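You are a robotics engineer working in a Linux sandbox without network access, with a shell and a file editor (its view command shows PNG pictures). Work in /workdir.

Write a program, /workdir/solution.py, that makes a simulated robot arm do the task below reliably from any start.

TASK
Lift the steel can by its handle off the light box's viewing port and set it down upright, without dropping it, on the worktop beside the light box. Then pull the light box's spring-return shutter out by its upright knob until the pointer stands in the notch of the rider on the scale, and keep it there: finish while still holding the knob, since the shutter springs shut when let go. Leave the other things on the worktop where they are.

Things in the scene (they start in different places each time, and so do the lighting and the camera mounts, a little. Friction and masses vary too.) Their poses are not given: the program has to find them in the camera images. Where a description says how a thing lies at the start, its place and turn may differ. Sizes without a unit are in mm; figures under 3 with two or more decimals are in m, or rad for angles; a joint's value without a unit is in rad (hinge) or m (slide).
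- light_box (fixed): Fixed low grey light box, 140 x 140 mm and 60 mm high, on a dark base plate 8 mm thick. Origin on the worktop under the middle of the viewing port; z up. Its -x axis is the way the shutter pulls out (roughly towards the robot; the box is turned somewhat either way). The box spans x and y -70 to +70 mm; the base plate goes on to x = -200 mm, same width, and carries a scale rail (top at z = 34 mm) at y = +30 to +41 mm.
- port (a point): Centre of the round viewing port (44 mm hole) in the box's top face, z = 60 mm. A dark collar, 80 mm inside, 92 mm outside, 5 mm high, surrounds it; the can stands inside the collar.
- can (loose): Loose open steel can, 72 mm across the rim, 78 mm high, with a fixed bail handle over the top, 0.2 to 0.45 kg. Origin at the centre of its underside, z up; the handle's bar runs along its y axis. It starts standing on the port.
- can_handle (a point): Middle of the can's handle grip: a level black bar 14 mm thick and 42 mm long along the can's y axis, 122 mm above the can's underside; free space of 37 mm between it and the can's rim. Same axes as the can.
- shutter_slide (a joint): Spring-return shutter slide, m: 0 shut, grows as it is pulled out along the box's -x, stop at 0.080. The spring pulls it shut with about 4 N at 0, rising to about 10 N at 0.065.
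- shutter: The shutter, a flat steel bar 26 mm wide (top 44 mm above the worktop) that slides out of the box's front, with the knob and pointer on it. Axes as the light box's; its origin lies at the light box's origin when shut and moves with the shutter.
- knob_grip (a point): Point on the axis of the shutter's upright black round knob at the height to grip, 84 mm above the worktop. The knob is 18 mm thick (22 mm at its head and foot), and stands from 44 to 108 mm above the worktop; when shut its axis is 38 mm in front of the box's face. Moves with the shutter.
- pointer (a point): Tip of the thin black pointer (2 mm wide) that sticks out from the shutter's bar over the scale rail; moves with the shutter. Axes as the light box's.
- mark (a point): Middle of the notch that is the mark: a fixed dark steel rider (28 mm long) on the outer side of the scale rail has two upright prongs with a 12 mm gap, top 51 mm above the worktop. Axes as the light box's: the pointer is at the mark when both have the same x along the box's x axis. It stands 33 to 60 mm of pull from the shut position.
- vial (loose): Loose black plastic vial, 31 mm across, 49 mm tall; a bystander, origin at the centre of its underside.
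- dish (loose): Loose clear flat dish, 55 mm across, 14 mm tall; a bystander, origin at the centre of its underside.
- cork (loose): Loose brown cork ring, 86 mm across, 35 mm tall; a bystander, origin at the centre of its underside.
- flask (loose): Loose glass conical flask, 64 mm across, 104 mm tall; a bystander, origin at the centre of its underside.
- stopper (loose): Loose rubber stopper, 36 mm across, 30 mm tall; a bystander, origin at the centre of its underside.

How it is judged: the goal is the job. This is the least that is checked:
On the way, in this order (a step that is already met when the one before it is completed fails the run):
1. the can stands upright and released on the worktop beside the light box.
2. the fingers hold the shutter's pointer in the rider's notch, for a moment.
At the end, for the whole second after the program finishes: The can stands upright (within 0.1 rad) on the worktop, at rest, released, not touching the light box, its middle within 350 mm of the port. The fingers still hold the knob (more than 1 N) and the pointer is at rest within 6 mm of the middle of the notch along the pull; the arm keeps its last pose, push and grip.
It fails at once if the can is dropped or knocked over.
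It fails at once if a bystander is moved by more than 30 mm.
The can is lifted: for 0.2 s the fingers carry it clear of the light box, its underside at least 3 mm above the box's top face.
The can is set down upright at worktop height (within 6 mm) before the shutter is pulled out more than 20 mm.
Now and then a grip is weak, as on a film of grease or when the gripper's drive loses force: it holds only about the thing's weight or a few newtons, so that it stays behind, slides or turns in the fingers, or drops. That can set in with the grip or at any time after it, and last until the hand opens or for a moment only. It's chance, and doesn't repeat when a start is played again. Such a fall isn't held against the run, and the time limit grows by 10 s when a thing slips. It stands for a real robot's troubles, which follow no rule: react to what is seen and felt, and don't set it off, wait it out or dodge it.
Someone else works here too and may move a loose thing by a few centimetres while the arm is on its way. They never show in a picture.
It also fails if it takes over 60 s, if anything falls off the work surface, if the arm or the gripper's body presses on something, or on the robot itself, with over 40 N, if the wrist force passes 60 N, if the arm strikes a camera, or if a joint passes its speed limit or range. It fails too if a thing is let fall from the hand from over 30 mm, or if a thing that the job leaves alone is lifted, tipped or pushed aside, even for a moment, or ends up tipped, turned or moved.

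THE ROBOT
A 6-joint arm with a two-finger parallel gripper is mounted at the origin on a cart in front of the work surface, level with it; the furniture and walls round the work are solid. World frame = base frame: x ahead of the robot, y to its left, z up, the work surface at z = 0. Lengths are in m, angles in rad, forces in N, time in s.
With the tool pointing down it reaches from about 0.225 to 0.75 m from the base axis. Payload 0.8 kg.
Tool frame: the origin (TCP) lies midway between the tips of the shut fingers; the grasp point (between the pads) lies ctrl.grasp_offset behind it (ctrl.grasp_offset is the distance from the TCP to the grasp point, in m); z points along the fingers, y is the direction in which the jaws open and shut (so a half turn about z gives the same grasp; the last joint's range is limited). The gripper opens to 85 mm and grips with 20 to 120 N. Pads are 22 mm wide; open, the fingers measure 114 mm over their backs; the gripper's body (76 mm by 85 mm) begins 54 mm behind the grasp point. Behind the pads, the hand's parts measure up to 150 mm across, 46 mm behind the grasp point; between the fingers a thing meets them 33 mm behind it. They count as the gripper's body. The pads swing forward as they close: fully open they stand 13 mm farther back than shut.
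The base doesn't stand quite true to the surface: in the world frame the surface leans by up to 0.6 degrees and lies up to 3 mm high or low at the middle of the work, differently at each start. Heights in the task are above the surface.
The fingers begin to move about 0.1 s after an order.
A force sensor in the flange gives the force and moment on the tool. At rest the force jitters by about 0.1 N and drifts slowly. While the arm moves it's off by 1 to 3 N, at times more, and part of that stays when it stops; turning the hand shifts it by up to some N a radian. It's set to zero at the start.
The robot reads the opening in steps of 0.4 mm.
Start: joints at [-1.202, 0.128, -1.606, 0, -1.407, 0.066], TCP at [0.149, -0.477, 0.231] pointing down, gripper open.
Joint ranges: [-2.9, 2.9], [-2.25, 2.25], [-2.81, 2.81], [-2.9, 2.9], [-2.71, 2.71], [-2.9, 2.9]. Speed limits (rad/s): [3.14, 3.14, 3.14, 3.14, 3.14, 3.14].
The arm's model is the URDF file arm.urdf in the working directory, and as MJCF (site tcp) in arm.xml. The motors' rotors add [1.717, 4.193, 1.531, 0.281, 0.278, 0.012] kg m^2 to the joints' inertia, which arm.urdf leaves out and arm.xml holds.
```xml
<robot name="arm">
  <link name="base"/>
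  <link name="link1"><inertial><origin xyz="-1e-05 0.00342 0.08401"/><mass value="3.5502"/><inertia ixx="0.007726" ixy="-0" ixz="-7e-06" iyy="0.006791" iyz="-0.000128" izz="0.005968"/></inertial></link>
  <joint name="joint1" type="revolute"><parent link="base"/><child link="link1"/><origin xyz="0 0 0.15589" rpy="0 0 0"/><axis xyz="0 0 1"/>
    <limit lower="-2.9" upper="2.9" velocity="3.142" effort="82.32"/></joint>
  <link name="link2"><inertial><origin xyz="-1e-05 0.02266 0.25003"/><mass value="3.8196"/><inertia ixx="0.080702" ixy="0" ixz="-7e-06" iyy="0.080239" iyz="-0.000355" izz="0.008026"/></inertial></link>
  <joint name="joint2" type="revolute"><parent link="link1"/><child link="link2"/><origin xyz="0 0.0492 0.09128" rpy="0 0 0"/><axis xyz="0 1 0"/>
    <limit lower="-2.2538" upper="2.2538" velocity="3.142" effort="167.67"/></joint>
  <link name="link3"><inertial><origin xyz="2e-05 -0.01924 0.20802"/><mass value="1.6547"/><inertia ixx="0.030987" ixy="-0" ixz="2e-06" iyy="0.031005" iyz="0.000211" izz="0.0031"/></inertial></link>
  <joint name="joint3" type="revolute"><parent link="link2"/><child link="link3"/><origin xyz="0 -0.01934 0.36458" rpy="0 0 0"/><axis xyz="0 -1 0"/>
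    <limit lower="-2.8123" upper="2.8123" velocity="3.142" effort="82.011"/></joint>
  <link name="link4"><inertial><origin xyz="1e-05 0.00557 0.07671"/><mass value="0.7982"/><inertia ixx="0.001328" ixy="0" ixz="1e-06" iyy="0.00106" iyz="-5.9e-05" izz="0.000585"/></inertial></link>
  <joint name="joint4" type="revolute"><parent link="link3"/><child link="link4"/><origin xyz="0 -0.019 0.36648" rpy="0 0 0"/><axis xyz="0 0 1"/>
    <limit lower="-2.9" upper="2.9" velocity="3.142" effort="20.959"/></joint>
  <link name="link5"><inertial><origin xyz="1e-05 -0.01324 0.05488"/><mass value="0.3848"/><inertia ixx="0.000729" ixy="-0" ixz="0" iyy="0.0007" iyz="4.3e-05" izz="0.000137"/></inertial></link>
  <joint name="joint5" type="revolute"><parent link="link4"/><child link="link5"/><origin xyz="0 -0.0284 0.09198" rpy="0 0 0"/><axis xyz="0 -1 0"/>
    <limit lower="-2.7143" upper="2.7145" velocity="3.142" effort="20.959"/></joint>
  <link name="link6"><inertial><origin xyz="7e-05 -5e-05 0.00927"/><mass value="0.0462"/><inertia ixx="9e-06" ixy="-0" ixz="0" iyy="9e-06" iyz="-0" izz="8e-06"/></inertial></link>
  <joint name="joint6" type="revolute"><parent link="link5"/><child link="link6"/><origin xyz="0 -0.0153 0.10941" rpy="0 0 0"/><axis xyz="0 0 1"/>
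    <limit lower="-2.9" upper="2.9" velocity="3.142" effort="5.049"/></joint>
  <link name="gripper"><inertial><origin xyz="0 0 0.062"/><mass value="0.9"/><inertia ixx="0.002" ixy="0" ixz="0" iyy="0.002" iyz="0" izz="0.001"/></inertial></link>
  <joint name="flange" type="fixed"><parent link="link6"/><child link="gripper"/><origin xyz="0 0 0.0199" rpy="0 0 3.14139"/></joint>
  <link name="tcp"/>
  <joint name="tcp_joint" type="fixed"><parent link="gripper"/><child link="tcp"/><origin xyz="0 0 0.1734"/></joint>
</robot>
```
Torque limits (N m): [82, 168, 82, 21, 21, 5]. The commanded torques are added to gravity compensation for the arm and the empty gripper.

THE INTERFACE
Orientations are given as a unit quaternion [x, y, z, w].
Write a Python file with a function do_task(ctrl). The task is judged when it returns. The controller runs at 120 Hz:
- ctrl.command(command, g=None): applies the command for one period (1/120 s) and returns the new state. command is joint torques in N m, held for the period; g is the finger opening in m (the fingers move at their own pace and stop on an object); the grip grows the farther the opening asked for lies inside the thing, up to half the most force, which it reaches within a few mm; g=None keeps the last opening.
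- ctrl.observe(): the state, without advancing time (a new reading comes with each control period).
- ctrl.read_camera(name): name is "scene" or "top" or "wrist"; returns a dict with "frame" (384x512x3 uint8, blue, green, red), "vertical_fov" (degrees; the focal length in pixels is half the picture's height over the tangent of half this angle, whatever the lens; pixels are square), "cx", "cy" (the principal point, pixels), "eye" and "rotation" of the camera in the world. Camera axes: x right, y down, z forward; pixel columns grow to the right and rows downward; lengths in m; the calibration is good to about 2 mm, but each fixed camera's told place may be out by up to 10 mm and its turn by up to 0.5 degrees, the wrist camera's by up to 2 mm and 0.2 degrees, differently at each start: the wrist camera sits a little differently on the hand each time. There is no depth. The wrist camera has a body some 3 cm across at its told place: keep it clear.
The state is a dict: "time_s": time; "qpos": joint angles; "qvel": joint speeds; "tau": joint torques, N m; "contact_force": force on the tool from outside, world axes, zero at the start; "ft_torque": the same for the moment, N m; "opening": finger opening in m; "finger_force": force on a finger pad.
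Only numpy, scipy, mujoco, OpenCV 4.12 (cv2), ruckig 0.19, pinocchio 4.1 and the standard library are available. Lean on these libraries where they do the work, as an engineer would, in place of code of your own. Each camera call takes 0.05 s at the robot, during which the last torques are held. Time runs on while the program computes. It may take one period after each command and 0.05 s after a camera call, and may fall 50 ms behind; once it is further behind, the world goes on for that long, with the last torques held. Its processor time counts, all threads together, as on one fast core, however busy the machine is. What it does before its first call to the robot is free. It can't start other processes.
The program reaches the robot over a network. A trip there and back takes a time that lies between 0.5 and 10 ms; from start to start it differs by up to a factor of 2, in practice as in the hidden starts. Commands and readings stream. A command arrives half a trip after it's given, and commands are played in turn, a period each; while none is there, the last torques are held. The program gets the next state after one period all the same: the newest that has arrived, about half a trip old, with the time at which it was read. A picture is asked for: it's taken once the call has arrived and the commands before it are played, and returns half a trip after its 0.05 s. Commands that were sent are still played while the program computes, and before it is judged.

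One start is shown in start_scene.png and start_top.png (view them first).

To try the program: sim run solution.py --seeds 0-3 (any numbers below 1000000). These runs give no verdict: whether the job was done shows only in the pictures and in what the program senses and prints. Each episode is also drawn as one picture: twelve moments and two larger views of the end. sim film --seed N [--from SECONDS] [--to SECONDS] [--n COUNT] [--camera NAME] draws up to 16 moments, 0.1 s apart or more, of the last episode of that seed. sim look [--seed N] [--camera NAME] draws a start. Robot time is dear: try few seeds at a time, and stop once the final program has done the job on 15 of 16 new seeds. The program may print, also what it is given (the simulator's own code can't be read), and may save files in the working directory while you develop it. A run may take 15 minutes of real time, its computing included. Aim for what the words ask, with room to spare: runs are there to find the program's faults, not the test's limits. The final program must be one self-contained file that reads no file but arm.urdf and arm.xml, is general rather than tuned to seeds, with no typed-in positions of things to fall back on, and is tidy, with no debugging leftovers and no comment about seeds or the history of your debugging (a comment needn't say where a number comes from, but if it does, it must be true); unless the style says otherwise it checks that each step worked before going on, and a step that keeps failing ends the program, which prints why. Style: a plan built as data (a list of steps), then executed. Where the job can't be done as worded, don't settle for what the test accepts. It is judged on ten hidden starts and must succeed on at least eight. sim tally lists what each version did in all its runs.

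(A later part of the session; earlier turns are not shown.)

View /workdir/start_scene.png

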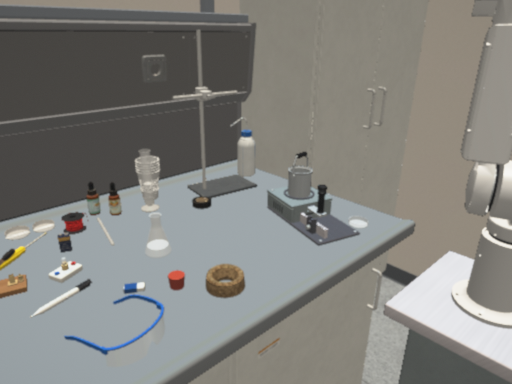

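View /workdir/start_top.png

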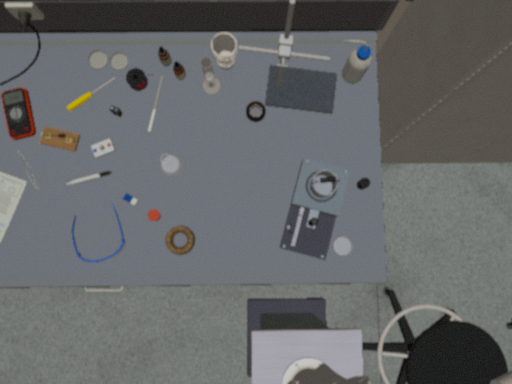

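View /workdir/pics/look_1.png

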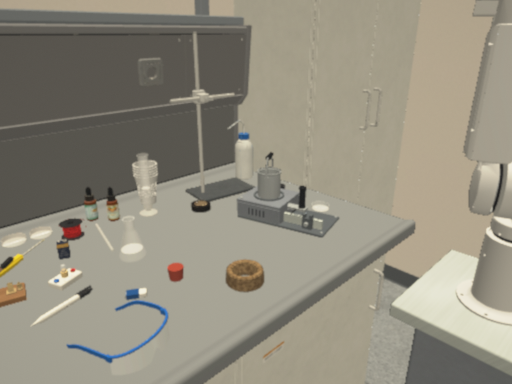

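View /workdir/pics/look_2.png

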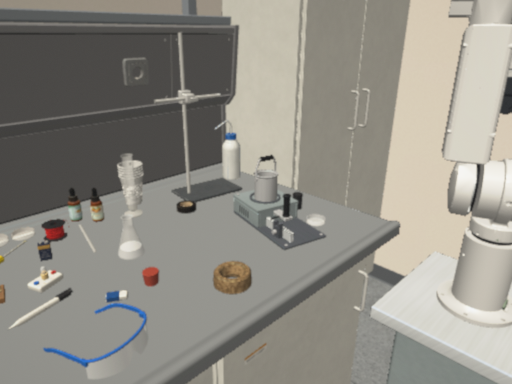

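```bash
cd /workdir; mkdir -p dev; for s in 1 2 3 4 5 6 7 8 9 10 11 12; do sim look --seed $s --camera top >/dev/null; ls pics | tr '\n' ' ' >/dev/null; f=$(ls -t pics/* | head -1); cp $f dev/top_$s.png; done; sim look --seed 1 --camera wrist; ls pics; python -c "
import cv2,numpy as np
im=[cv2.imread(f'dev/top_{s}.png') for s in range(1,13)]
print(im[0].shape)
cv2.imwrite('dev/m.png',np.vstack([np.hstack([i[:320,60:460] for i in im[k:k+4]]) for k in (0,4,8)]))"
```

View /workdir/dev/m.png

```text
picture: /workdir/pics/look_19.png
look_1.png
look_10.png
look_11.png
look_12.png
look_13.png
look_14.png
look_15.png
look_16.png
look_17.png
look_18.png
look_19.png
look_2.png
look_3.png
look_4.png
look_5.png
look_6.png
look_7.png
look_8.png
look_9.png
(384, 512, 3)
```

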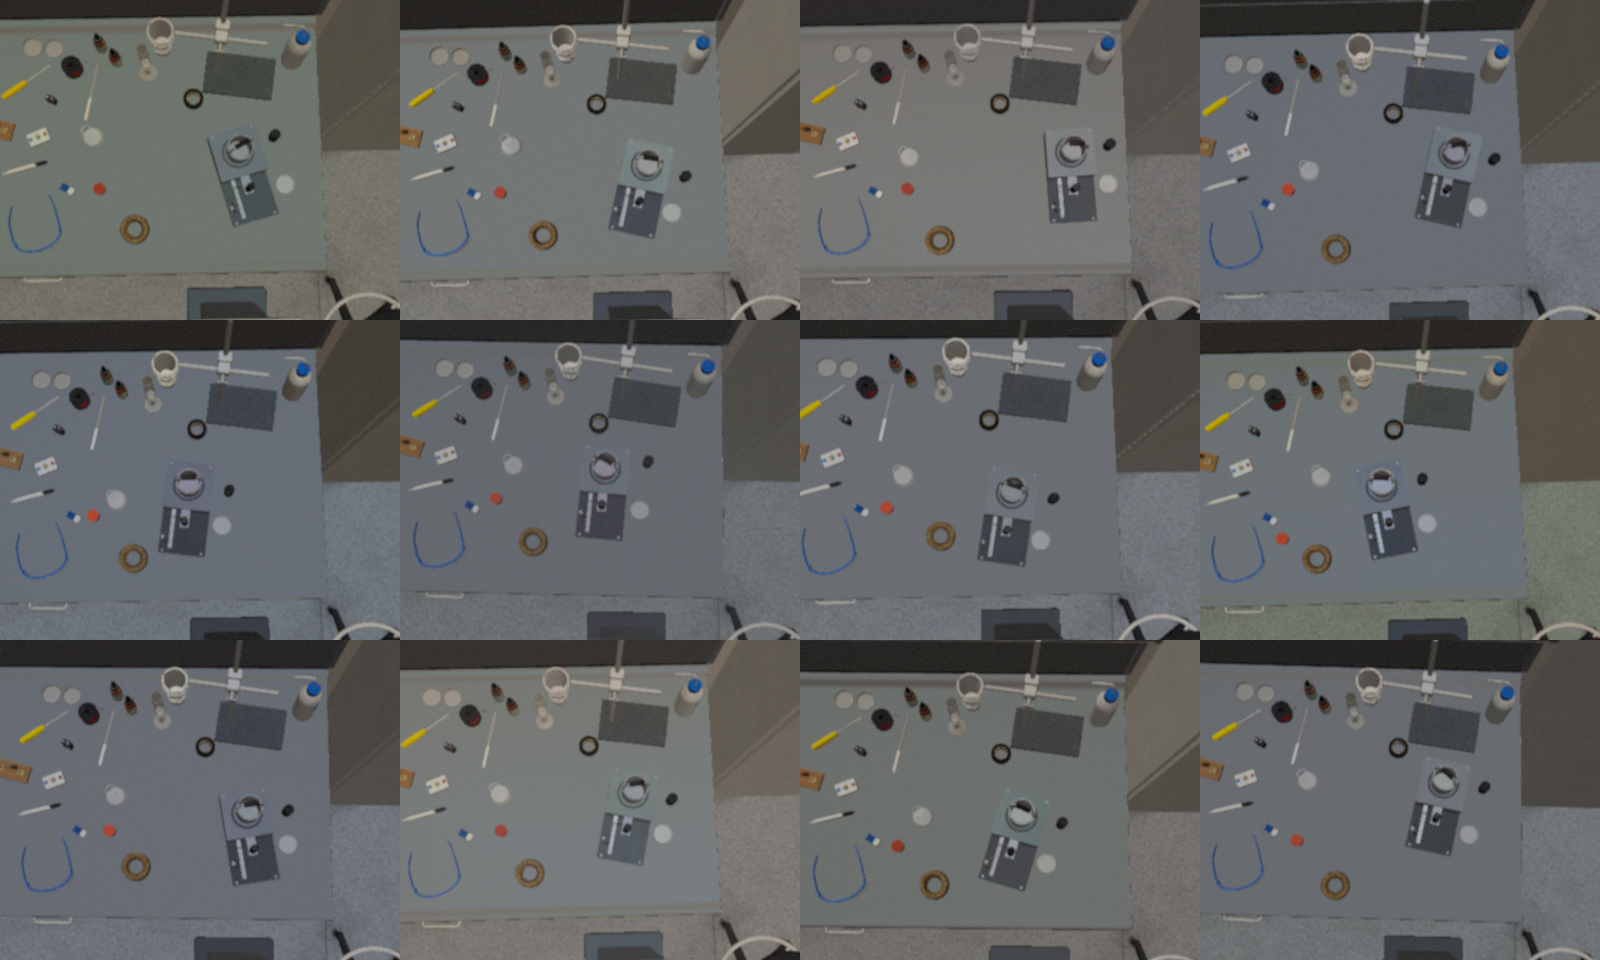

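View /workdir/pics/look_19.png

```bash
cd /workdir; cat > dev/probe.py <<'E'
import numpy as np, pickle, mujoco
def do_task(ctrl):
    s=ctrl.observe(); print(s); print(ctrl.grasp_offset, [a for a in dir(ctrl) if not a.startswith('_')])
    m=mujoco.MjModel.from_xml_path('arm.xml'); d=mujoco.MjData(m)
    d.qpos[:]=s['qpos']; mujoco.mj_forward(m,d)
    p=d.site_xpos[0]; R=d.site_xmat[0].reshape(3,3); print(p,R)
    out={}
    for n in ('scene','top','wrist'):
        c=ctrl.read_camera(n); out[n]=c
        print(n,{k:v for k,v in c.items() if k!='frame'}, ctrl.observe()['time_s'])
    pickle.dump((out,s),open('dev/probe.pkl','wb'))
    print(R.T@(np.array(c['eye'])-p))
E
sim run dev/probe.py --seeds 0
```

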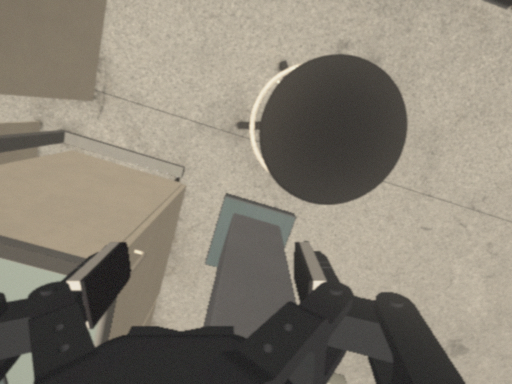

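```text
seed 0: ran (1.47 s)
  peaks (forces smoothed over 0.04 s; joint_speed as a share of its limit): {'wrist_N': 0.02, 'joint_speed': 0.0}
  printed:
    {'time_s': 0.0, 'qpos': array([-1.20231391e+00,  1.28602605e-01, -1.60727290e+00,  1.41918000e-04,
           -1.40699102e+00,  6.58563719e-02]), 'qvel': array([ 5.71132577e-04, -3.30557526e-04, -1.15288272e-03, -4.78059264e-04,
           -9.53108820e-04, -3.92152635e-05]), 'tau': array([-1.70233568e-02, -1.54383427e+01,  1.27248194e+01, -5.45239790e-01,
           -2.16014810e-03,  1.11916065e-02]), 'contact_force': array([0., 0., 0.]), 'ft_torque': array([-7.62501714e-05, -1.07286427e-03,  6.48986756e-04]), 'finger_force': 0.0, 'opening': 0.085272}
    0.0187 ['MotionError', 'command', 'grasp_offset', 'observe', 'read_camera']
    [ 0.14899883 -0.47694294  0.23068453] [[ 2.98198990e-01 -9.54503669e-01 -3.28228420e-04]
     [-9.54502867e-01 -2.98199165e-01  1.23879571e-03]
     [-1.28031249e-03 -5.61126625e-05 -9.99999179e-01]]
    scene {'vertical_fov': 51.007739960735016, 'cx': 251.96251994954946, 'cy': 195.08264178290972, 'eye': array([-0.15158952,  0.80797438,  0.51420769]), 'rotation': array([-0.29869085,  0.77492849, -0.51315735,  0.21665443])} 0.0583
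    top {'vertical_fov': 43.06926502867584, 'cx': 256.46610004519334, 'cy': 188.88900160967899, 'eye': array([0.36695839, 0.15398751, 1.43417217]), 'rotation': array([-0.70531902,  0.70564832, -0.04651329,  0.04921426])} 0.1083
    wrist {'vertical_fov': 69.40930501053819, 'cx': 252.09499943738936, 'cy': 193.40857232195026, 'eye': array([ 0.15131116, -0.55040411,  0.37300751]), 'rotation': array([-0.14928724,  0.97848526,  0.14080388, -0.02131154])} 0.1667
    [ 0.07062622  0.01969094 -0.14241463]
1 run
```

```bash
cd /workdir; cat > dev/rect.py <<'E'
import pickle,cv2,numpy as np
from scipy.spatial.transform import Rotation as Ro
out,s=pickle.load(open('dev/probe.pkl','rb'))
c=out['top'];R=Ro.from_quat(c['rotation']).as_matrix();f=192/np.tan(np.radians(c['vertical_fov'])/2)
X,Y=np.meshgrid(np.arange(1.0,0.1,-.001),np.arange(0.7,-0.4,-.001),indexing='ij')
P=(np.stack([X,Y,0*X],-1)-c['eye'])@R
im=cv2.remap(c['frame'],(f*P[...,0]/P[...,2]+c['cx']).astype('f4'),(f*P[...,1]/P[...,2]+c['cy']).astype('f4'),cv2.INTER_CUBIC)
im=cv2.convertScaleAbs(im,alpha=1.5)
for i in range(0,900,100): cv2.putText(im,'%.1f'%(1-i/1000),(0,i+4),0,.5,(0,255,255))
for i in range(0,1100,100): cv2.putText(im,'%.1f'%(.7-i/1000),(i-10,890),0,.5,(0,255,255))
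cv2.imwrite('dev/m.png',im)
E
python dev/rect.py
```

View /workdir/dev/m.png

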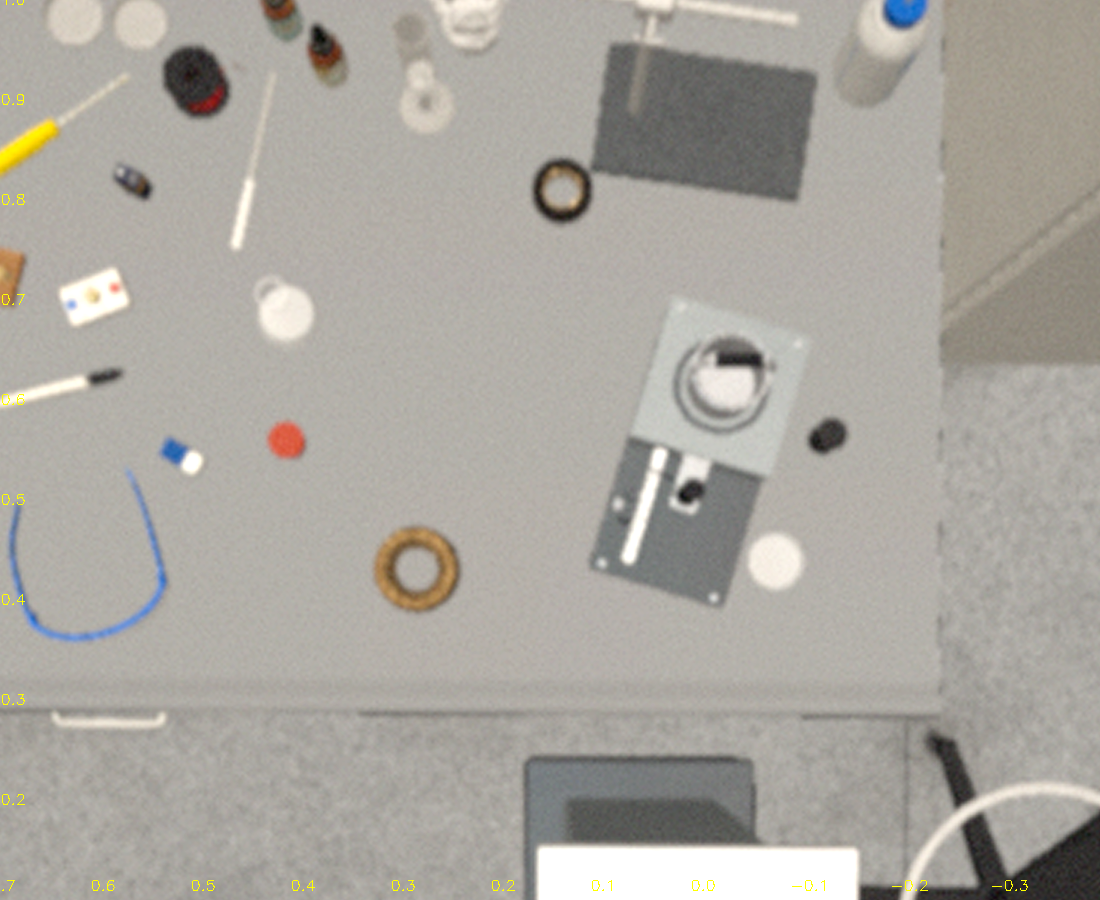

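```bash
cd /workdir; cat > dev/base.py <<'E'
import cv2
import mujoco
import numpy as np
from ruckig import InputParameter, Ruckig, Trajectory
from scipy.optimize import least_squares
from scipy.spatial.transform import Rotation

cv2.setNumThreads(1)
DT = 1 / 120
UP = np.array([0.0, 0.0, 1.0])


class StepFailed(Exception):
    pass


def rot_z(a):
    c, s = np.cos(a), np.sin(a)
    return np.array([[c, -s, 0], [s, c, 0], [0, 0, 1.0]])


def hand_rotation(yaw):
    """Fingers down, the camera's side of the hand (tool x) facing the given compass angle."""
    return rot_z(yaw) @ np.diag([1.0, -1.0, -1.0])


class Arm:
    """Torque controller: holds and moves a downward hand pose (x, y, z, yaw)."""
    KP = np.array([1700.0, 3200, 1400, 190, 200, 12])
    KD = np.array([125.0, 235, 92, 12, 13, 0.55])
    KI = 5.0 * KP
    TAU_MAX = 0.8 * np.array([82.0, 168, 82, 21, 21, 5])

    def __init__(self, ctrl):
        self.ctrl = ctrl
        self.model = mujoco.MjModel.from_xml_path("arm.xml")
        self.model.opt.gravity[:] = 0
        self.data = mujoco.MjData(self.model)
        self.state = ctrl.observe()
        self.q_ref = np.array(self.state["qpos"])
        self.v_ref = np.zeros(6)
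        self.integral = np.zeros(6)
        self.grip = None
        p, R = self.fk(self.q_ref)
        self.pose = np.array([*p, np.arctan2(R[1, 0], R[0, 0])])

    def fk(self, q):
        self.data.qpos[:] = q
        mujoco.mj_kinematics(self.model, self.data)
        return self.data.site_xpos[0].copy(), self.data.site_xmat[0].reshape(3, 3).copy()

    def jacobian(self):
        J = np.zeros((6, 6))
        mujoco.mj_comPos(self.model, self.data)
        mujoco.mj_jacSite(self.model, self.data, J[:3], J[3:], 0)
        return J

    def ik(self, pose, q, iterations=2):
        goal = hand_rotation(pose[3])
        for _ in range(iterations):
            p, R = self.fk(q)
            E = goal @ R.T
            turn = 0.5 * np.array([E[2, 1] - E[1, 2], E[0, 2] - E[2, 0], E[1, 0] - E[0, 1]])
            q = q + np.linalg.solve(self.jacobian(), np.r_[pose[:3] - p, turn])
        return q

    @property
    def tcp(self):
        return self.fk(self.state["qpos"])[0]

    def tick(self, q=None):
        q = self.q_ref if q is None else q
        v = (q - self.q_ref) / DT
        a = np.clip((v - self.v_ref) / DT, -15, 15)
        error = self.q_ref - self.state["qpos"]
        self.integral = np.clip(self.integral + self.KI * error * DT, -0.3 * self.TAU_MAX, 0.3 * self.TAU_MAX)
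        self.data.qpos[:], self.data.qvel[:], self.data.qacc[:] = q, v, a
        mujoco.mj_inverse(self.model, self.data)
        tau = self.data.qfrc_inverse + self.KP * error + self.KD * (self.v_ref - self.state["qvel"]) + self.integral
        self.q_ref, self.v_ref = q, v
        self.state = self.ctrl.command(np.clip(tau, -self.TAU_MAX, self.TAU_MAX), self.grip)
        if hasattr(self,'log'): self.log.append(np.r_[self.state['time_s'],q,self.state['qpos'],self.state['qvel'],tau,self.state['contact_force'],self.state['opening'],self.state['finger_force'],self.integral])

    def wait(self, seconds):
        for _ in range(round(seconds / DT)):
            self.tick()

    def move(self, goal, speed=0.35, accel=1.0):
        start, delta = self.pose.copy(), np.asarray(goal) - self.pose
        length = max(np.linalg.norm(delta[:3]), 0.2 * abs(delta[3]), 1e-6)
        inp, path = InputParameter(1), Trajectory(1)
        inp.target_position = [length]
        inp.max_velocity, inp.max_acceleration, inp.max_jerk = [speed], [accel], [6 * accel]
        Ruckig(1).calculate(inp, path)
        for t in np.arange(DT, path.duration + DT, DT):
            self.pose = start + delta * path.at_time(min(t, path.duration))[0][0] / length
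            self.tick(self.ik(self.pose, self.q_ref))


class View:
    def __init__(self, shot):
        self.frame = shot["frame"]
        self.eye = np.array(shot["eye"])
        self.R = Rotation.from_quat(shot["rotation"]).as_matrix()
        self.f = self.frame.shape[0] / 2 / np.tan(np.radians(shot["vertical_fov"]) / 2)
        self.centre = np.array([shot["cx"], shot["cy"]])
        self.grey = cv2.cvtColor(self.frame, cv2.COLOR_BGR2GRAY).astype(np.float32)

    def project(self, points):
        c = (points - self.eye) @ self.R
        return self.centre + self.f * c[..., :2] / c[..., 2:]

    def sample(self, image, points):
        uv = self.project(points).astype(np.float32)
        return cv2.remap(image, uv, None, cv2.INTER_LINEAR, borderMode=cv2.BORDER_REPLICATE)


def contrast_pairs():
    """Groups of (lighter point, darker point) pairs on the light box, seen from above."""
    xs = np.linspace(-0.18, -0.09, 6)
    rail = [((x, 0.0355, 0.034), (x, 0.0355 + side, 0.034)) for x in xs for side in (-0.014, 0.014)]
    plate = [((x, s * 0.078, 0.008), (x, s * 0.062, 0.008)) for x in xs for s in (-1, 1)]
    plate += [((-0.208, y, 0.008), (-0.192, y, 0.008)) for y in np.linspace(-0.05, 0.05, 6)]
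    ring = [np.array([np.cos(a), np.sin(a), 0]) for a in np.arange(12) * np.pi / 6]
    collar = [(0.055 * d + 0.06 * UP, 0.043 * d + 0.06 * UP) for d in ring]
    knob = [(np.array([-0.108, 0, 0.1]) + 0.03 * d, (-0.108, 0, 0.1)) for d in ring[::2]]
    return [np.array(group) for group in (rail, plate, collar, knob)]


def find_box(top):
    cell, pad = 0.004, 60
    xs, ys = np.arange(0.1, 1.05, cell), np.arange(-0.65, 0.75, cell)
    grid = np.stack([*np.meshgrid(xs, ys, indexing="ij"), np.zeros((len(xs), len(ys)))], -1)
    log = np.log(top.grey + 10)
    groups = contrast_pairs()
    layers = [top.sample(log, grid + g[0, 0, 2] * UP) for g in groups]
    best = (-1, None)
    for yaw in np.radians(np.arange(-45, 46, 3)):
        score = 0
        for group, layer in zip(groups, layers):
            for (a, b), (c, d) in pad + np.round((group @ rot_z(yaw).T)[..., :2] / cell).astype(int):
                n, m = len(xs) - 2 * pad, len(ys) - 2 * pad
                score = score + np.clip(layer[a:a + n, b:b + m] - layer[c:c + n, d:d + m], -0.2, 0.2) / (0.8 * len(group))
        i, j = np.unravel_index(np.argmax(score), score.shape)
        if score[i, j] > best[0]:
            best = (score[i, j], np.array([xs[i + pad], ys[j + pad], 0, yaw]))
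    return best
E
cat > dev/t1.py <<'E'
import sys,pickle,time; sys.path.insert(0,'dev')
from base import *
out,s=pickle.load(open('dev/probe.pkl','rb'))
for k in range(0,13):
    c=dict(out['top'])
    if k: c['frame']=cv2.imread(f'dev/top_{k}.png')
    t=time.time(); r=find_box(View(c)); print(k,r[0],r[1].round(3),time.time()-t)
E
python dev/t1.py
```

```text
0 0.95885843 [ 0.604 -0.014  0.    -0.314] 0.220977783203125
1 0.9640327 [0.66  0.042 0.    0.314] 0.15491032600402832
2 0.97986174 [ 0.624  0.018  0.    -0.209] 0.1557176113128662
3 0.9846489 [ 0.664 -0.054  0.     0.052] 0.14818453788757324
4 0.9927269 [ 0.656 -0.006  0.    -0.262] 0.15688776969909668
5 0.91618466 [ 0.62   0.182  0.    -0.105] 0.14146900177001953
6 0.926407 [ 0.668  0.138  0.    -0.105] 0.13975214958190918
7 0.9114253 [ 0.596  0.118  0.    -0.157] 0.14287781715393066
8 0.86747324 [0.616 0.202 0.    0.209] 0.1544196605682373
9 0.9635183 [0.6   0.018 0.    0.157] 0.14258313179016113
10 0.963579 [ 0.66   0.054  0.    -0.209] 0.14282941818237305
11 0.95714074 [ 0.592  0.09   0.    -0.314] 0.16466879844665527
12 0.939517 [ 0.688  0.03   0.    -0.209] 0.2442469596862793
```

```bash
cd /workdir; cat dev/base.py > dev/cap.py; cat >> dev/cap.py <<'E'
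import pickle
def do_task(ctrl):
    arm=Arm(ctrl); arm.log=[]
    top=ctrl.read_camera('top'); sc=ctrl.read_camera('scene')
    s,b=find_box(View(top)); print(s,b)
    arm.state=ctrl.observe()
    shots=[]
    arm.move(arm.pose+[0,0,0.07,0])
    arm.move([0.42,-0.15,0.30,0.3],0.5,1.2)
    for x,y,z,a in [(-0.08,-0.02,0.28,90),(0.02,-0.03,0.25,90),(0,0,0.215,90),(0,-0.06,0.23,90),(-0.10,0.04,0.23,90),(-0.16,0,0.23,90),(-0.16,0,0.125,90),(-0.13,-0.02,0.125,90),(-0.16,0.0,0.22,0),(-0.08,0.0,0.25,0)]:
        if a==0 and arm.pose[2]<0.2: arm.move([*arm.pose[:2],0.22,arm.pose[3]])
        p=b[:3]+rot_z(b[3])@[x,y,z]
        arm.move([*p,b[3]+np.radians(a)]); arm.wait(0.3)
        shots.append((ctrl.read_camera('wrist'),dict(arm.state),arm.pose.copy()))
        print(arm.state['time_s'],((arm.tcp-arm.pose[:3])*1000).round(2),arm.state['contact_force'].round(2))
        if len(shots)==3: top2=ctrl.read_camera('top')
    pickle.dump(dict(top=top,top2=top2,scene=sc,box=b,shots=shots,log=np.array(arm.log)),open('dev/cap_%d_%d.pkl'%(b[0]*1000,b[1]*1000),'wb'))
E
sim run dev/cap.py --seeds 0; ls dev/*.pkl
```

```text
seed 0: ran (16.58 s)
  peaks (forces smoothed over 0.04 s; joint_speed as a share of its limit): {'wrist_N': 2.74, 'joint_speed': 0.57}
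  printed:
    0.9640571 [ 0.604      -0.014       0.         -0.31415927]
    3.6333 [-0. -0.  0.] [-5.6  -8.63 -0.26]
    4.8333 [ 0.01 -0.04 -0.01] [-5.19 -8.51 -0.23]
    5.8417 [-0.03 -0.07  0.  ] [-4.61 -9.03 -0.18]
    6.95 [-0.01 -0.02 -0.06] [-5.31 -7.78 -0.22]
    8.25 [ 0.01  0.   -0.  ] [-4.54 -8.82  0.33]
    9.35 [ 0.07  0.03 -0.02] [-5.21 -9.19 -0.24]
    10.5583 [0.   0.02 0.01] [-4.75 -8.32 -0.01]
    11.5 [-0.    0.05 -0.03] [-6.01 -8.47 -1.03]
    14.0833 [-0.02  0.04 -0.01] [-4.43 -1.67 -0.51]
    15.225 [-0.08  0.03 -0.02] [-4.97 -1.38  0.08]
seed 0 drawn, picture: /workdir/pics/film_2_0.png
1 run
dev/cap_604_-13.pkl
dev/probe.pkl
```

```bash
cd /workdir; cat > dev/show.py <<'E'
import sys,pickle; sys.path.insert(0,'dev')
from base import *
d=pickle.load(open(sys.argv[1],'rb'))
im=[s[0]['frame'] for s in d['shots']]+[d['top2']['frame'],d['scene']['frame']]
cv2.imwrite('dev/m.png',np.vstack([np.hstack(im[k:k+3]) for k in range(0,12,3)]))
L=d['log']; e=L[:-1,1:7]-L[1:,7:13]; print(np.abs(e).max(0), np.abs(L[:,-6:]).max(0))
E
python dev/show.py dev/cap_604_-13.pkl
```

View /workdir/dev/m.png

```text
[0.01016466 0.00581119 0.00598443 0.00024569 0.00488896 0.01501186] [2.71646073 4.44471022 2.12018117 0.32317089 0.44178792 0.21192898]
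```

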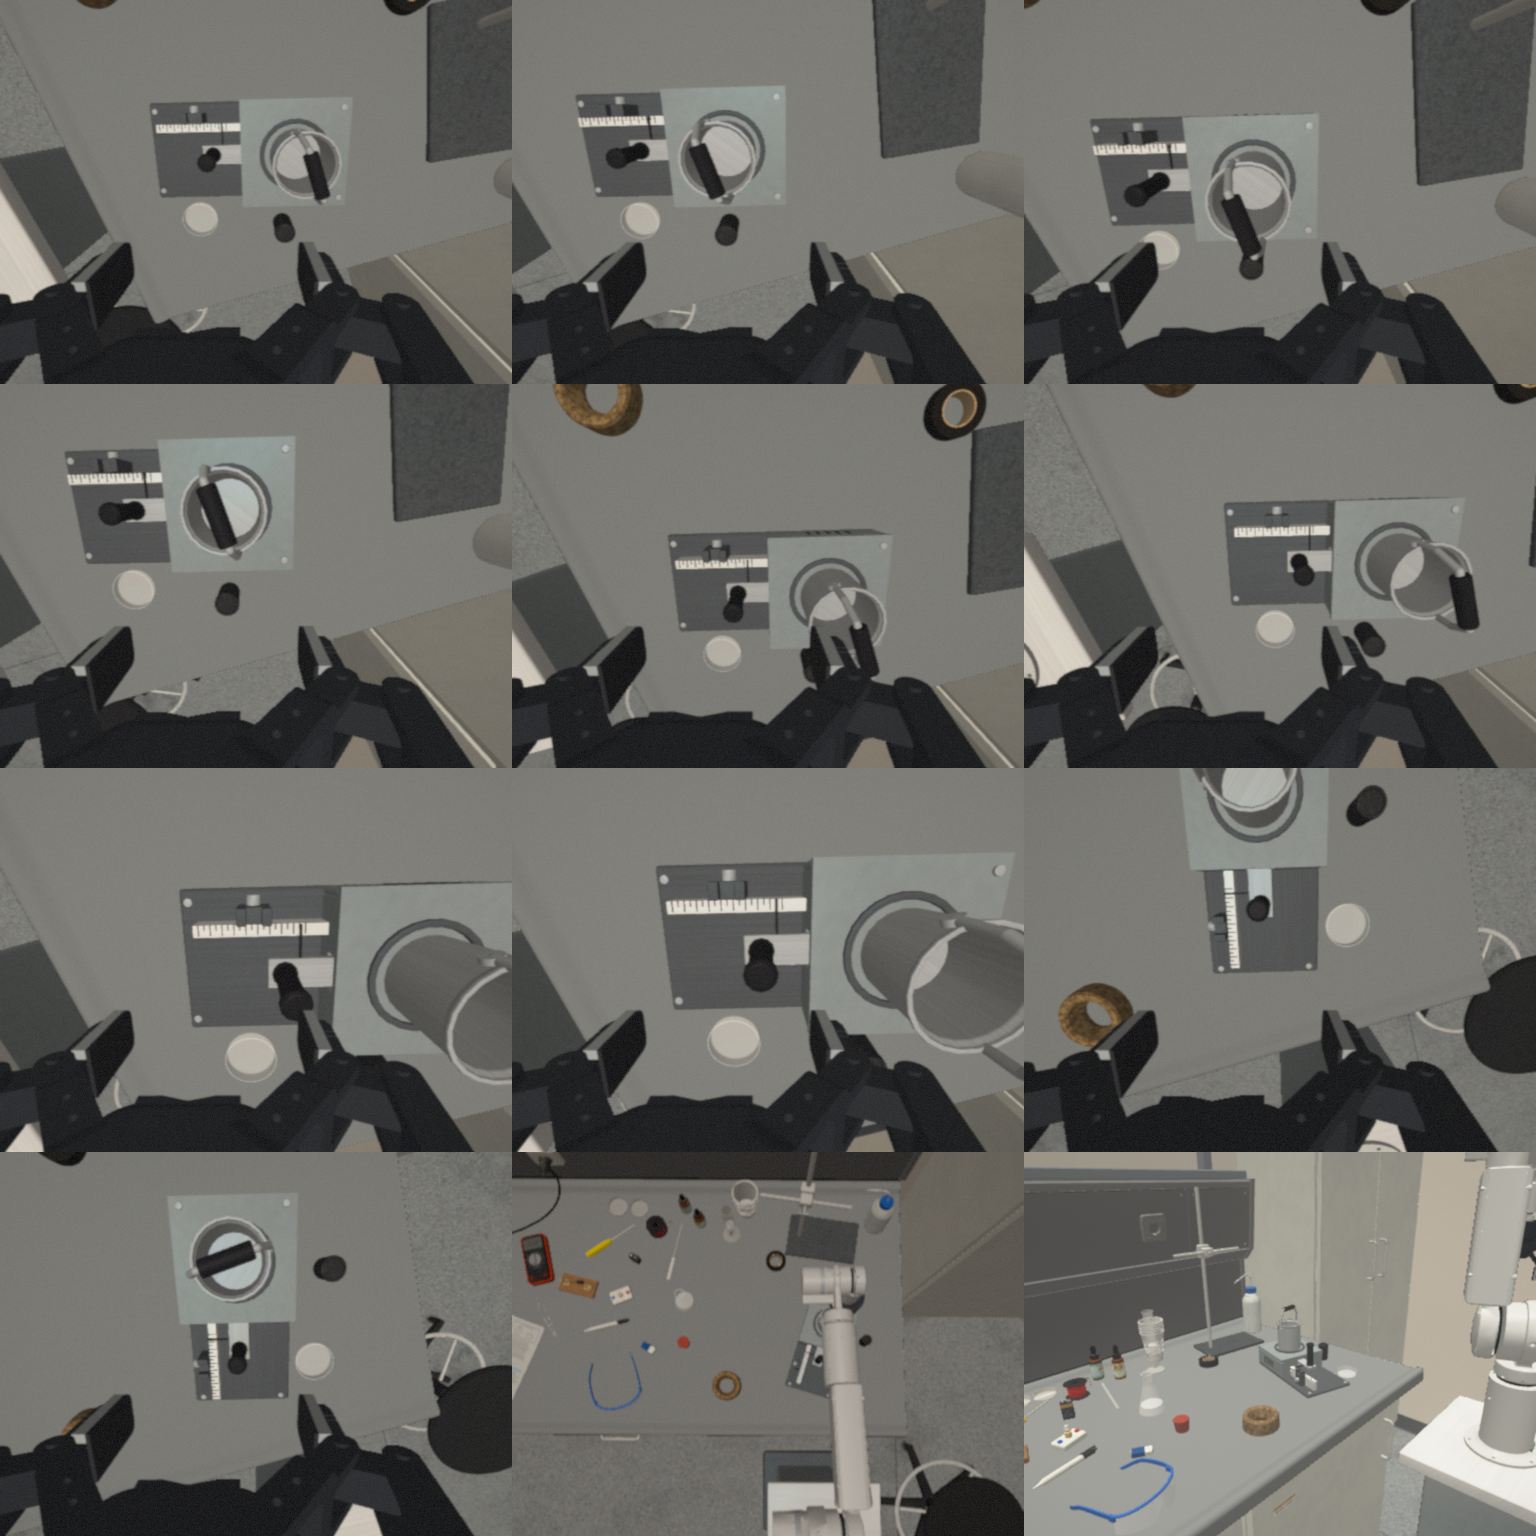

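```bash
cd /workdir; python - <<'E'
import pickle,cv2,numpy as np
d=pickle.load(open('dev/cap_604_-13.pkl','rb'))
S=[s[0]['frame'] for s in d['shots']]
cr=[S[6][105:245,170:350],S[7][85:225,140:320],S[4][130:250,140:280],S[8][90:210,160:300]]
cr=[cv2.resize(cv2.convertScaleAbs(c,alpha=1.8),(810,630),interpolation=cv2.INTER_CUBIC) for c in cr]
cv2.imwrite('dev/m.png',np.vstack([np.hstack(cr[:2]),np.hstack(cr[2:])]))
E
```

View /workdir/dev/m.png

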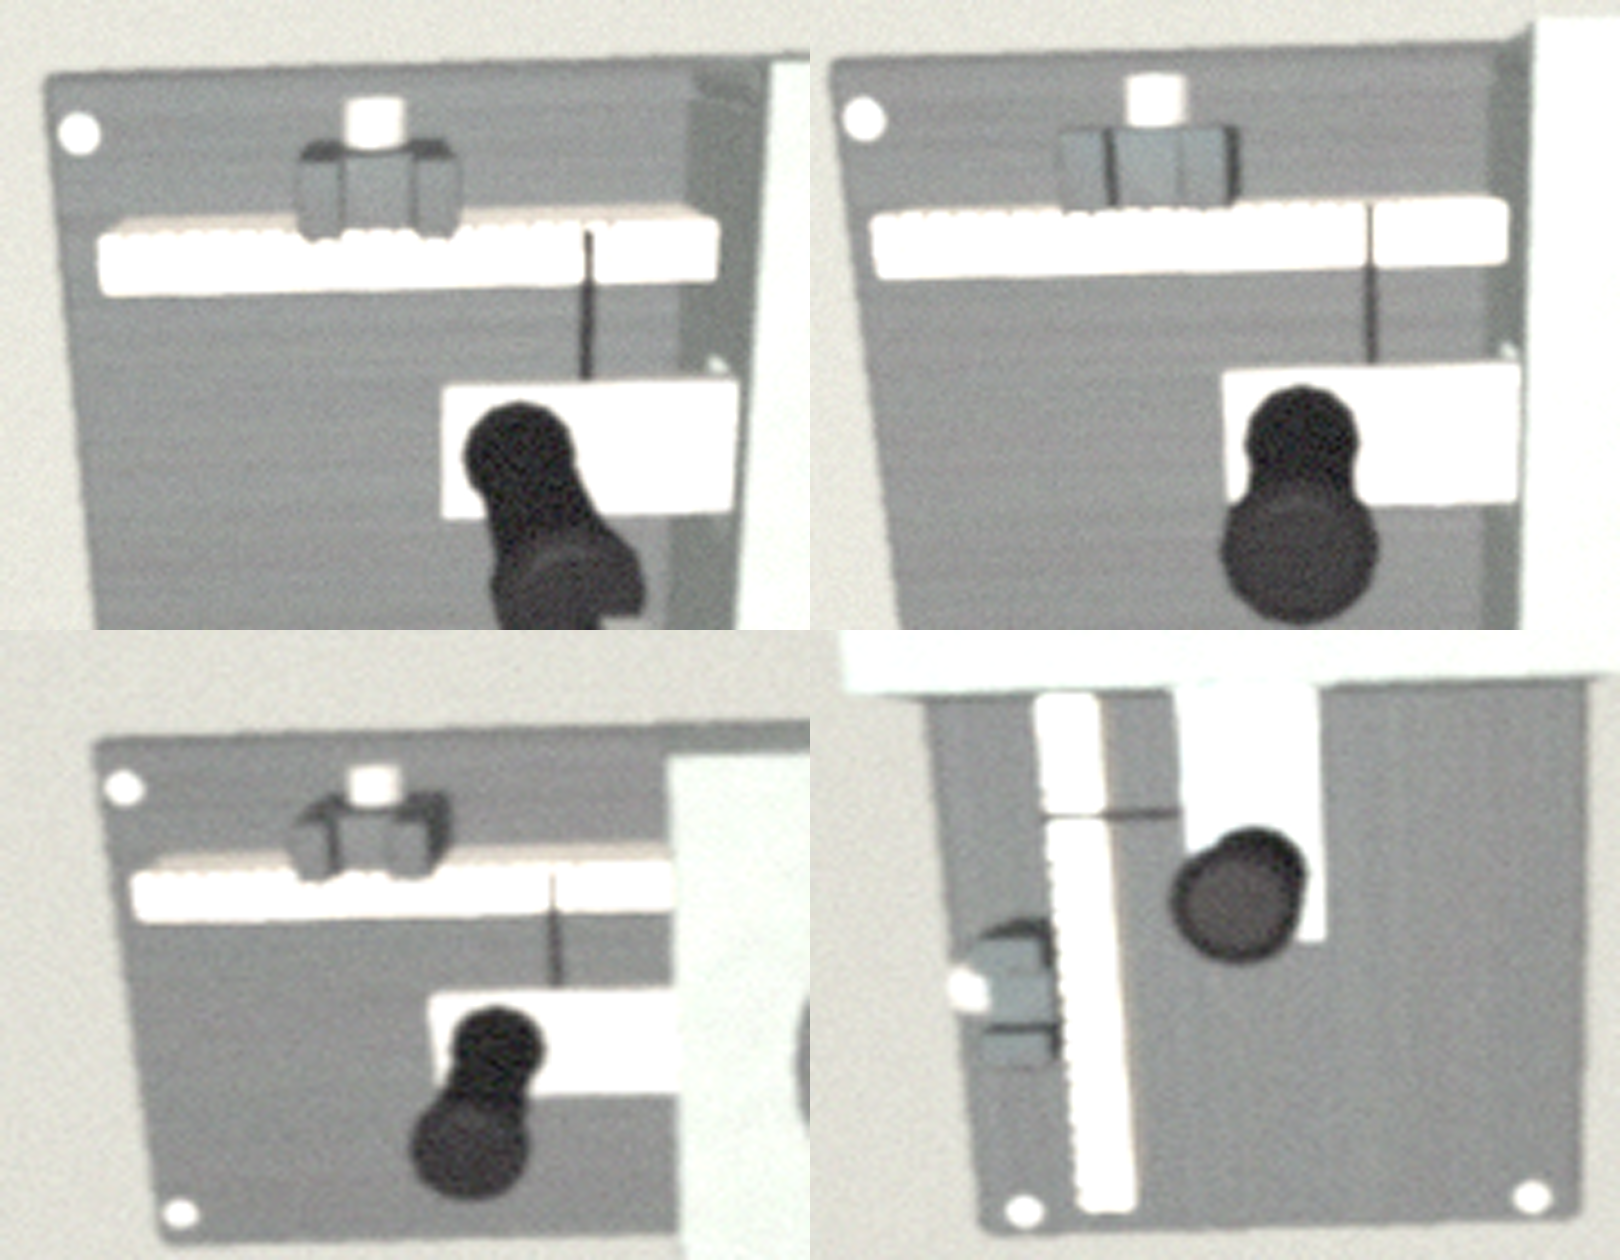

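```bash
cd /workdir; cat > dev/t2.py <<'E'
import sys,pickle,time; sys.path.insert(0,'dev')
from base import *
from scipy.ndimage import gaussian_filter1d
d=pickle.load(open(sys.argv[1],'rb'))
V=[View(s[0]) for s in d['shots']]
def seg(a,b,n,light,name):
    P=np.linspace(a,b,n); return [(p,np.array(light,float),name) for p in P]
E=seg((-.19,.07,.008),(-.085,.07,.008),12,(0,1,0),'plL')+seg((-.19,-.07,.008),(-.085,-.07,.008),12,(0,-1,0),'plR')+seg((-.2,-.06,.008),(-.2,.06,.008),12,(-1,0,0),'plF')
E+=seg((-.17,.03,.034),(-.1,.03,.034),10,(0,1,0),'railIn')+seg((-.07,-.06,.06),(-.07,.06,.06),12,(1,0,0),'topF')
E+=seg((-.06,.07,.06),(.06,.07,.06),12,(0,-1,0),'topL')+seg((-.06,-.07,.06),(.06,-.07,.06),12,(0,1,0),'topR')+seg((.07,-.06,.06),(.07,.06,.06),12,(-1,0,0),'topB')
for a in np.arange(24)*np.pi/12:
    u=np.array([np.cos(a),np.sin(a),0]); E.append((.046*u+.065*UP,u,'col'))
P=np.array([e[0] for e in E]);N=np.array([e[1] for e in E]);names=np.array([e[2] for e in E])
def proj(v,x,P):
    W=P@Rotation.from_rotvec([x[4],x[5],0]).as_matrix().T@rot_z(x[3]).T+x[:3]
    c=(W-v.eye)@v.R@Rotation.from_rotvec(x[7:10]).as_matrix()+x[10:13]; n=c[...,:2]/c[...,2:]
    return v.centre+v.f*n*(1+x[6]*(n**2).sum(-1,keepdims=True))
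x=np.r_[d['box'],np.zeros(9)]
for rng in (10,5,3,3):
    M=[]
    for v in V:
        uv=proj(v,x,P); T=np.cross(N,UP); t=proj(v,x,P+1e-3*T)-uv; n=np.c_[t[:,1],-t[:,0]]; n/=np.linalg.norm(n,axis=1)[:,None]
        n*=np.sign(((proj(v,x,P+1e-3*N)-uv)*n).sum(1))[:,None]
        s=np.arange(-rng,rng+.01,.25)
        pr=cv2.remap(v.grey,(uv[:,None]+s[None,:,None]*n[:,None]).astype('f4'),None,cv2.INTER_CUBIC)
        g=gaussian_filter1d(pr,3,axis=1,order=1); k=g.argmax(1); ok=(g.max(1)>.8)&(k>0)&(k<len(s)-1)&(uv[:,1]<240)&(uv[:,1]>3)&(uv[:,0]<505)
        M.append((ok,uv+s[k][:,None]*n,n))
    res=lambda x:[((proj(v,x,P[ok])-q[ok])*n[ok]).sum(1) for v,(ok,q,n) in zip(V,M)]
    r=least_squares(lambda x:np.r_[np.concatenate(res(x)),x[7:10]/.003,x[10:]/.002],x,loss='cauchy',f_scale=.5,x_scale='jac'); x=r.x
    print(x.round(4),np.median(np.abs(r.fun)))
for rr,(ok,_,_) in zip(res(x),M):
    print({str(k):round(float(np.median(rr[names[ok]==k])),2) for k in np.unique(names[ok])})
# rectified strips
rows=[]
for k in (6,7,5,8):
    row=[]
    for z in (.034,.044,.051):
        Y,X=np.meshgrid(np.arange(.075,-.02,-.00025),np.arange(-.2,-.06,.00025),indexing='ij')
        im=cv2.remap(V[k].frame,proj(V[k],x,np.stack([X,Y,0*X+z],-1)).astype('f4'),None,cv2.INTER_CUBIC)
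        im=cv2.convertScaleAbs(im,alpha=1.25); im[::40,::4]=(0,0,255); im[::4,::40]=(0,0,255)
        row.append(im)
    rows.append(np.hstack(row)); print(k,(rot_z(x[3]).T@(V[k].eye-x[:3])).round(3))
cv2.imwrite('dev/m.png',np.vstack(rows))
E
python dev/t2.py dev/cap_604_-13.pkl
```

View /workdir/dev/m.png

```text
[ 5.993e-01 -1.210e-02  1.900e-03 -2.907e-01  8.000e-03 -5.400e-03
 -2.700e-03 -2.000e-04  2.500e-03  2.000e-03  6.000e-04  1.800e-03
  1.000e-04] 0.22166585585935683
[ 5.994e-01 -1.210e-02  1.600e-03 -2.900e-01  8.400e-03 -5.700e-03
 -2.900e-03  1.000e-04  3.400e-03  2.200e-03  1.000e-03  1.800e-03
  1.000e-04] 0.1924452053785341
[ 5.994e-01 -1.220e-02  1.500e-03 -2.900e-01  7.900e-03 -5.700e-03
 -2.600e-03  2.000e-04  3.400e-03  2.200e-03  1.000e-03  1.700e-03
  1.000e-04] 0.24605894591627925
[ 5.994e-01 -1.220e-02  1.600e-03 -2.902e-01  7.900e-03 -5.900e-03
 -2.300e-03  2.000e-04  3.300e-03  2.300e-03  1.000e-03  1.700e-03
  1.000e-04] 0.2459075464887565
{'col': 0.12, 'plF': -0.01, 'plL': -0.0, 'plR': 0.01, 'railIn': -0.01, 'topB': -0.01, 'topF': 0.0, 'topL': 0.0, 'topR': 0.24}
{'col': 0.23, 'plF': 0.01, 'plL': -0.01, 'plR': 0.01, 'railIn': -0.01, 'topB': 0.25, 'topF': 0.25, 'topL': 0.01, 'topR': 0.23}
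{'col': 0.0, 'plF': 0.0, 'plL': -0.01, 'plR': 0.26, 'railIn': -0.01, 'topB': 0.12, 'topF': 0.25, 'topL': -0.24, 'topR': -0.52}
{'col': 0.25, 'plF': 0.01, 'plL': 0.24, 'plR': 0.01, 'railIn': -0.13, 'topB': 0.25, 'topF': 0.24, 'topL': 0.13, 'topR': 0.23}
{'col': -0.25, 'plF': -0.01, 'plL': -0.5, 'railIn': 0.12, 'topB': 0.1, 'topF': 0.01, 'topL': 0.0}
{'col': 0.0, 'plF': -0.13, 'plL': 0.0, 'plR': 0.25, 'railIn': 0.25, 'topB': -0.29, 'topF': 0.0, 'topL': -0.26, 'topR': 0.37}
{'col': -0.75, 'plF': -0.01, 'plL': 0.0, 'railIn': 0.13, 'topF': -0.25, 'topL': 0.11}
{'col': 0.26, 'plF': -0.01, 'plL': 0.25, 'plR': 0.5, 'railIn': 0.0, 'topB': 0.17, 'topF': -0.26, 'topL': 0.22}
{'col': 0.5, 'plF': -0.13, 'plL': 0.25, 'plR': 0.0, 'railIn': -0.0, 'topF': -0.0, 'topL': 0.23, 'topR': -0.0}
{'col': 0.13, 'plL': 0.24, 'plR': 0.01, 'railIn': -0.01, 'topB': 0.24, 'topF': 0.25, 'topL': 0.25, 'topR': -0.01}
6 [-0.134  0.074  0.266]
7 [-0.104  0.053  0.266]
5 [-0.134  0.074  0.371]
8 [-0.085 -0.018  0.361]
```

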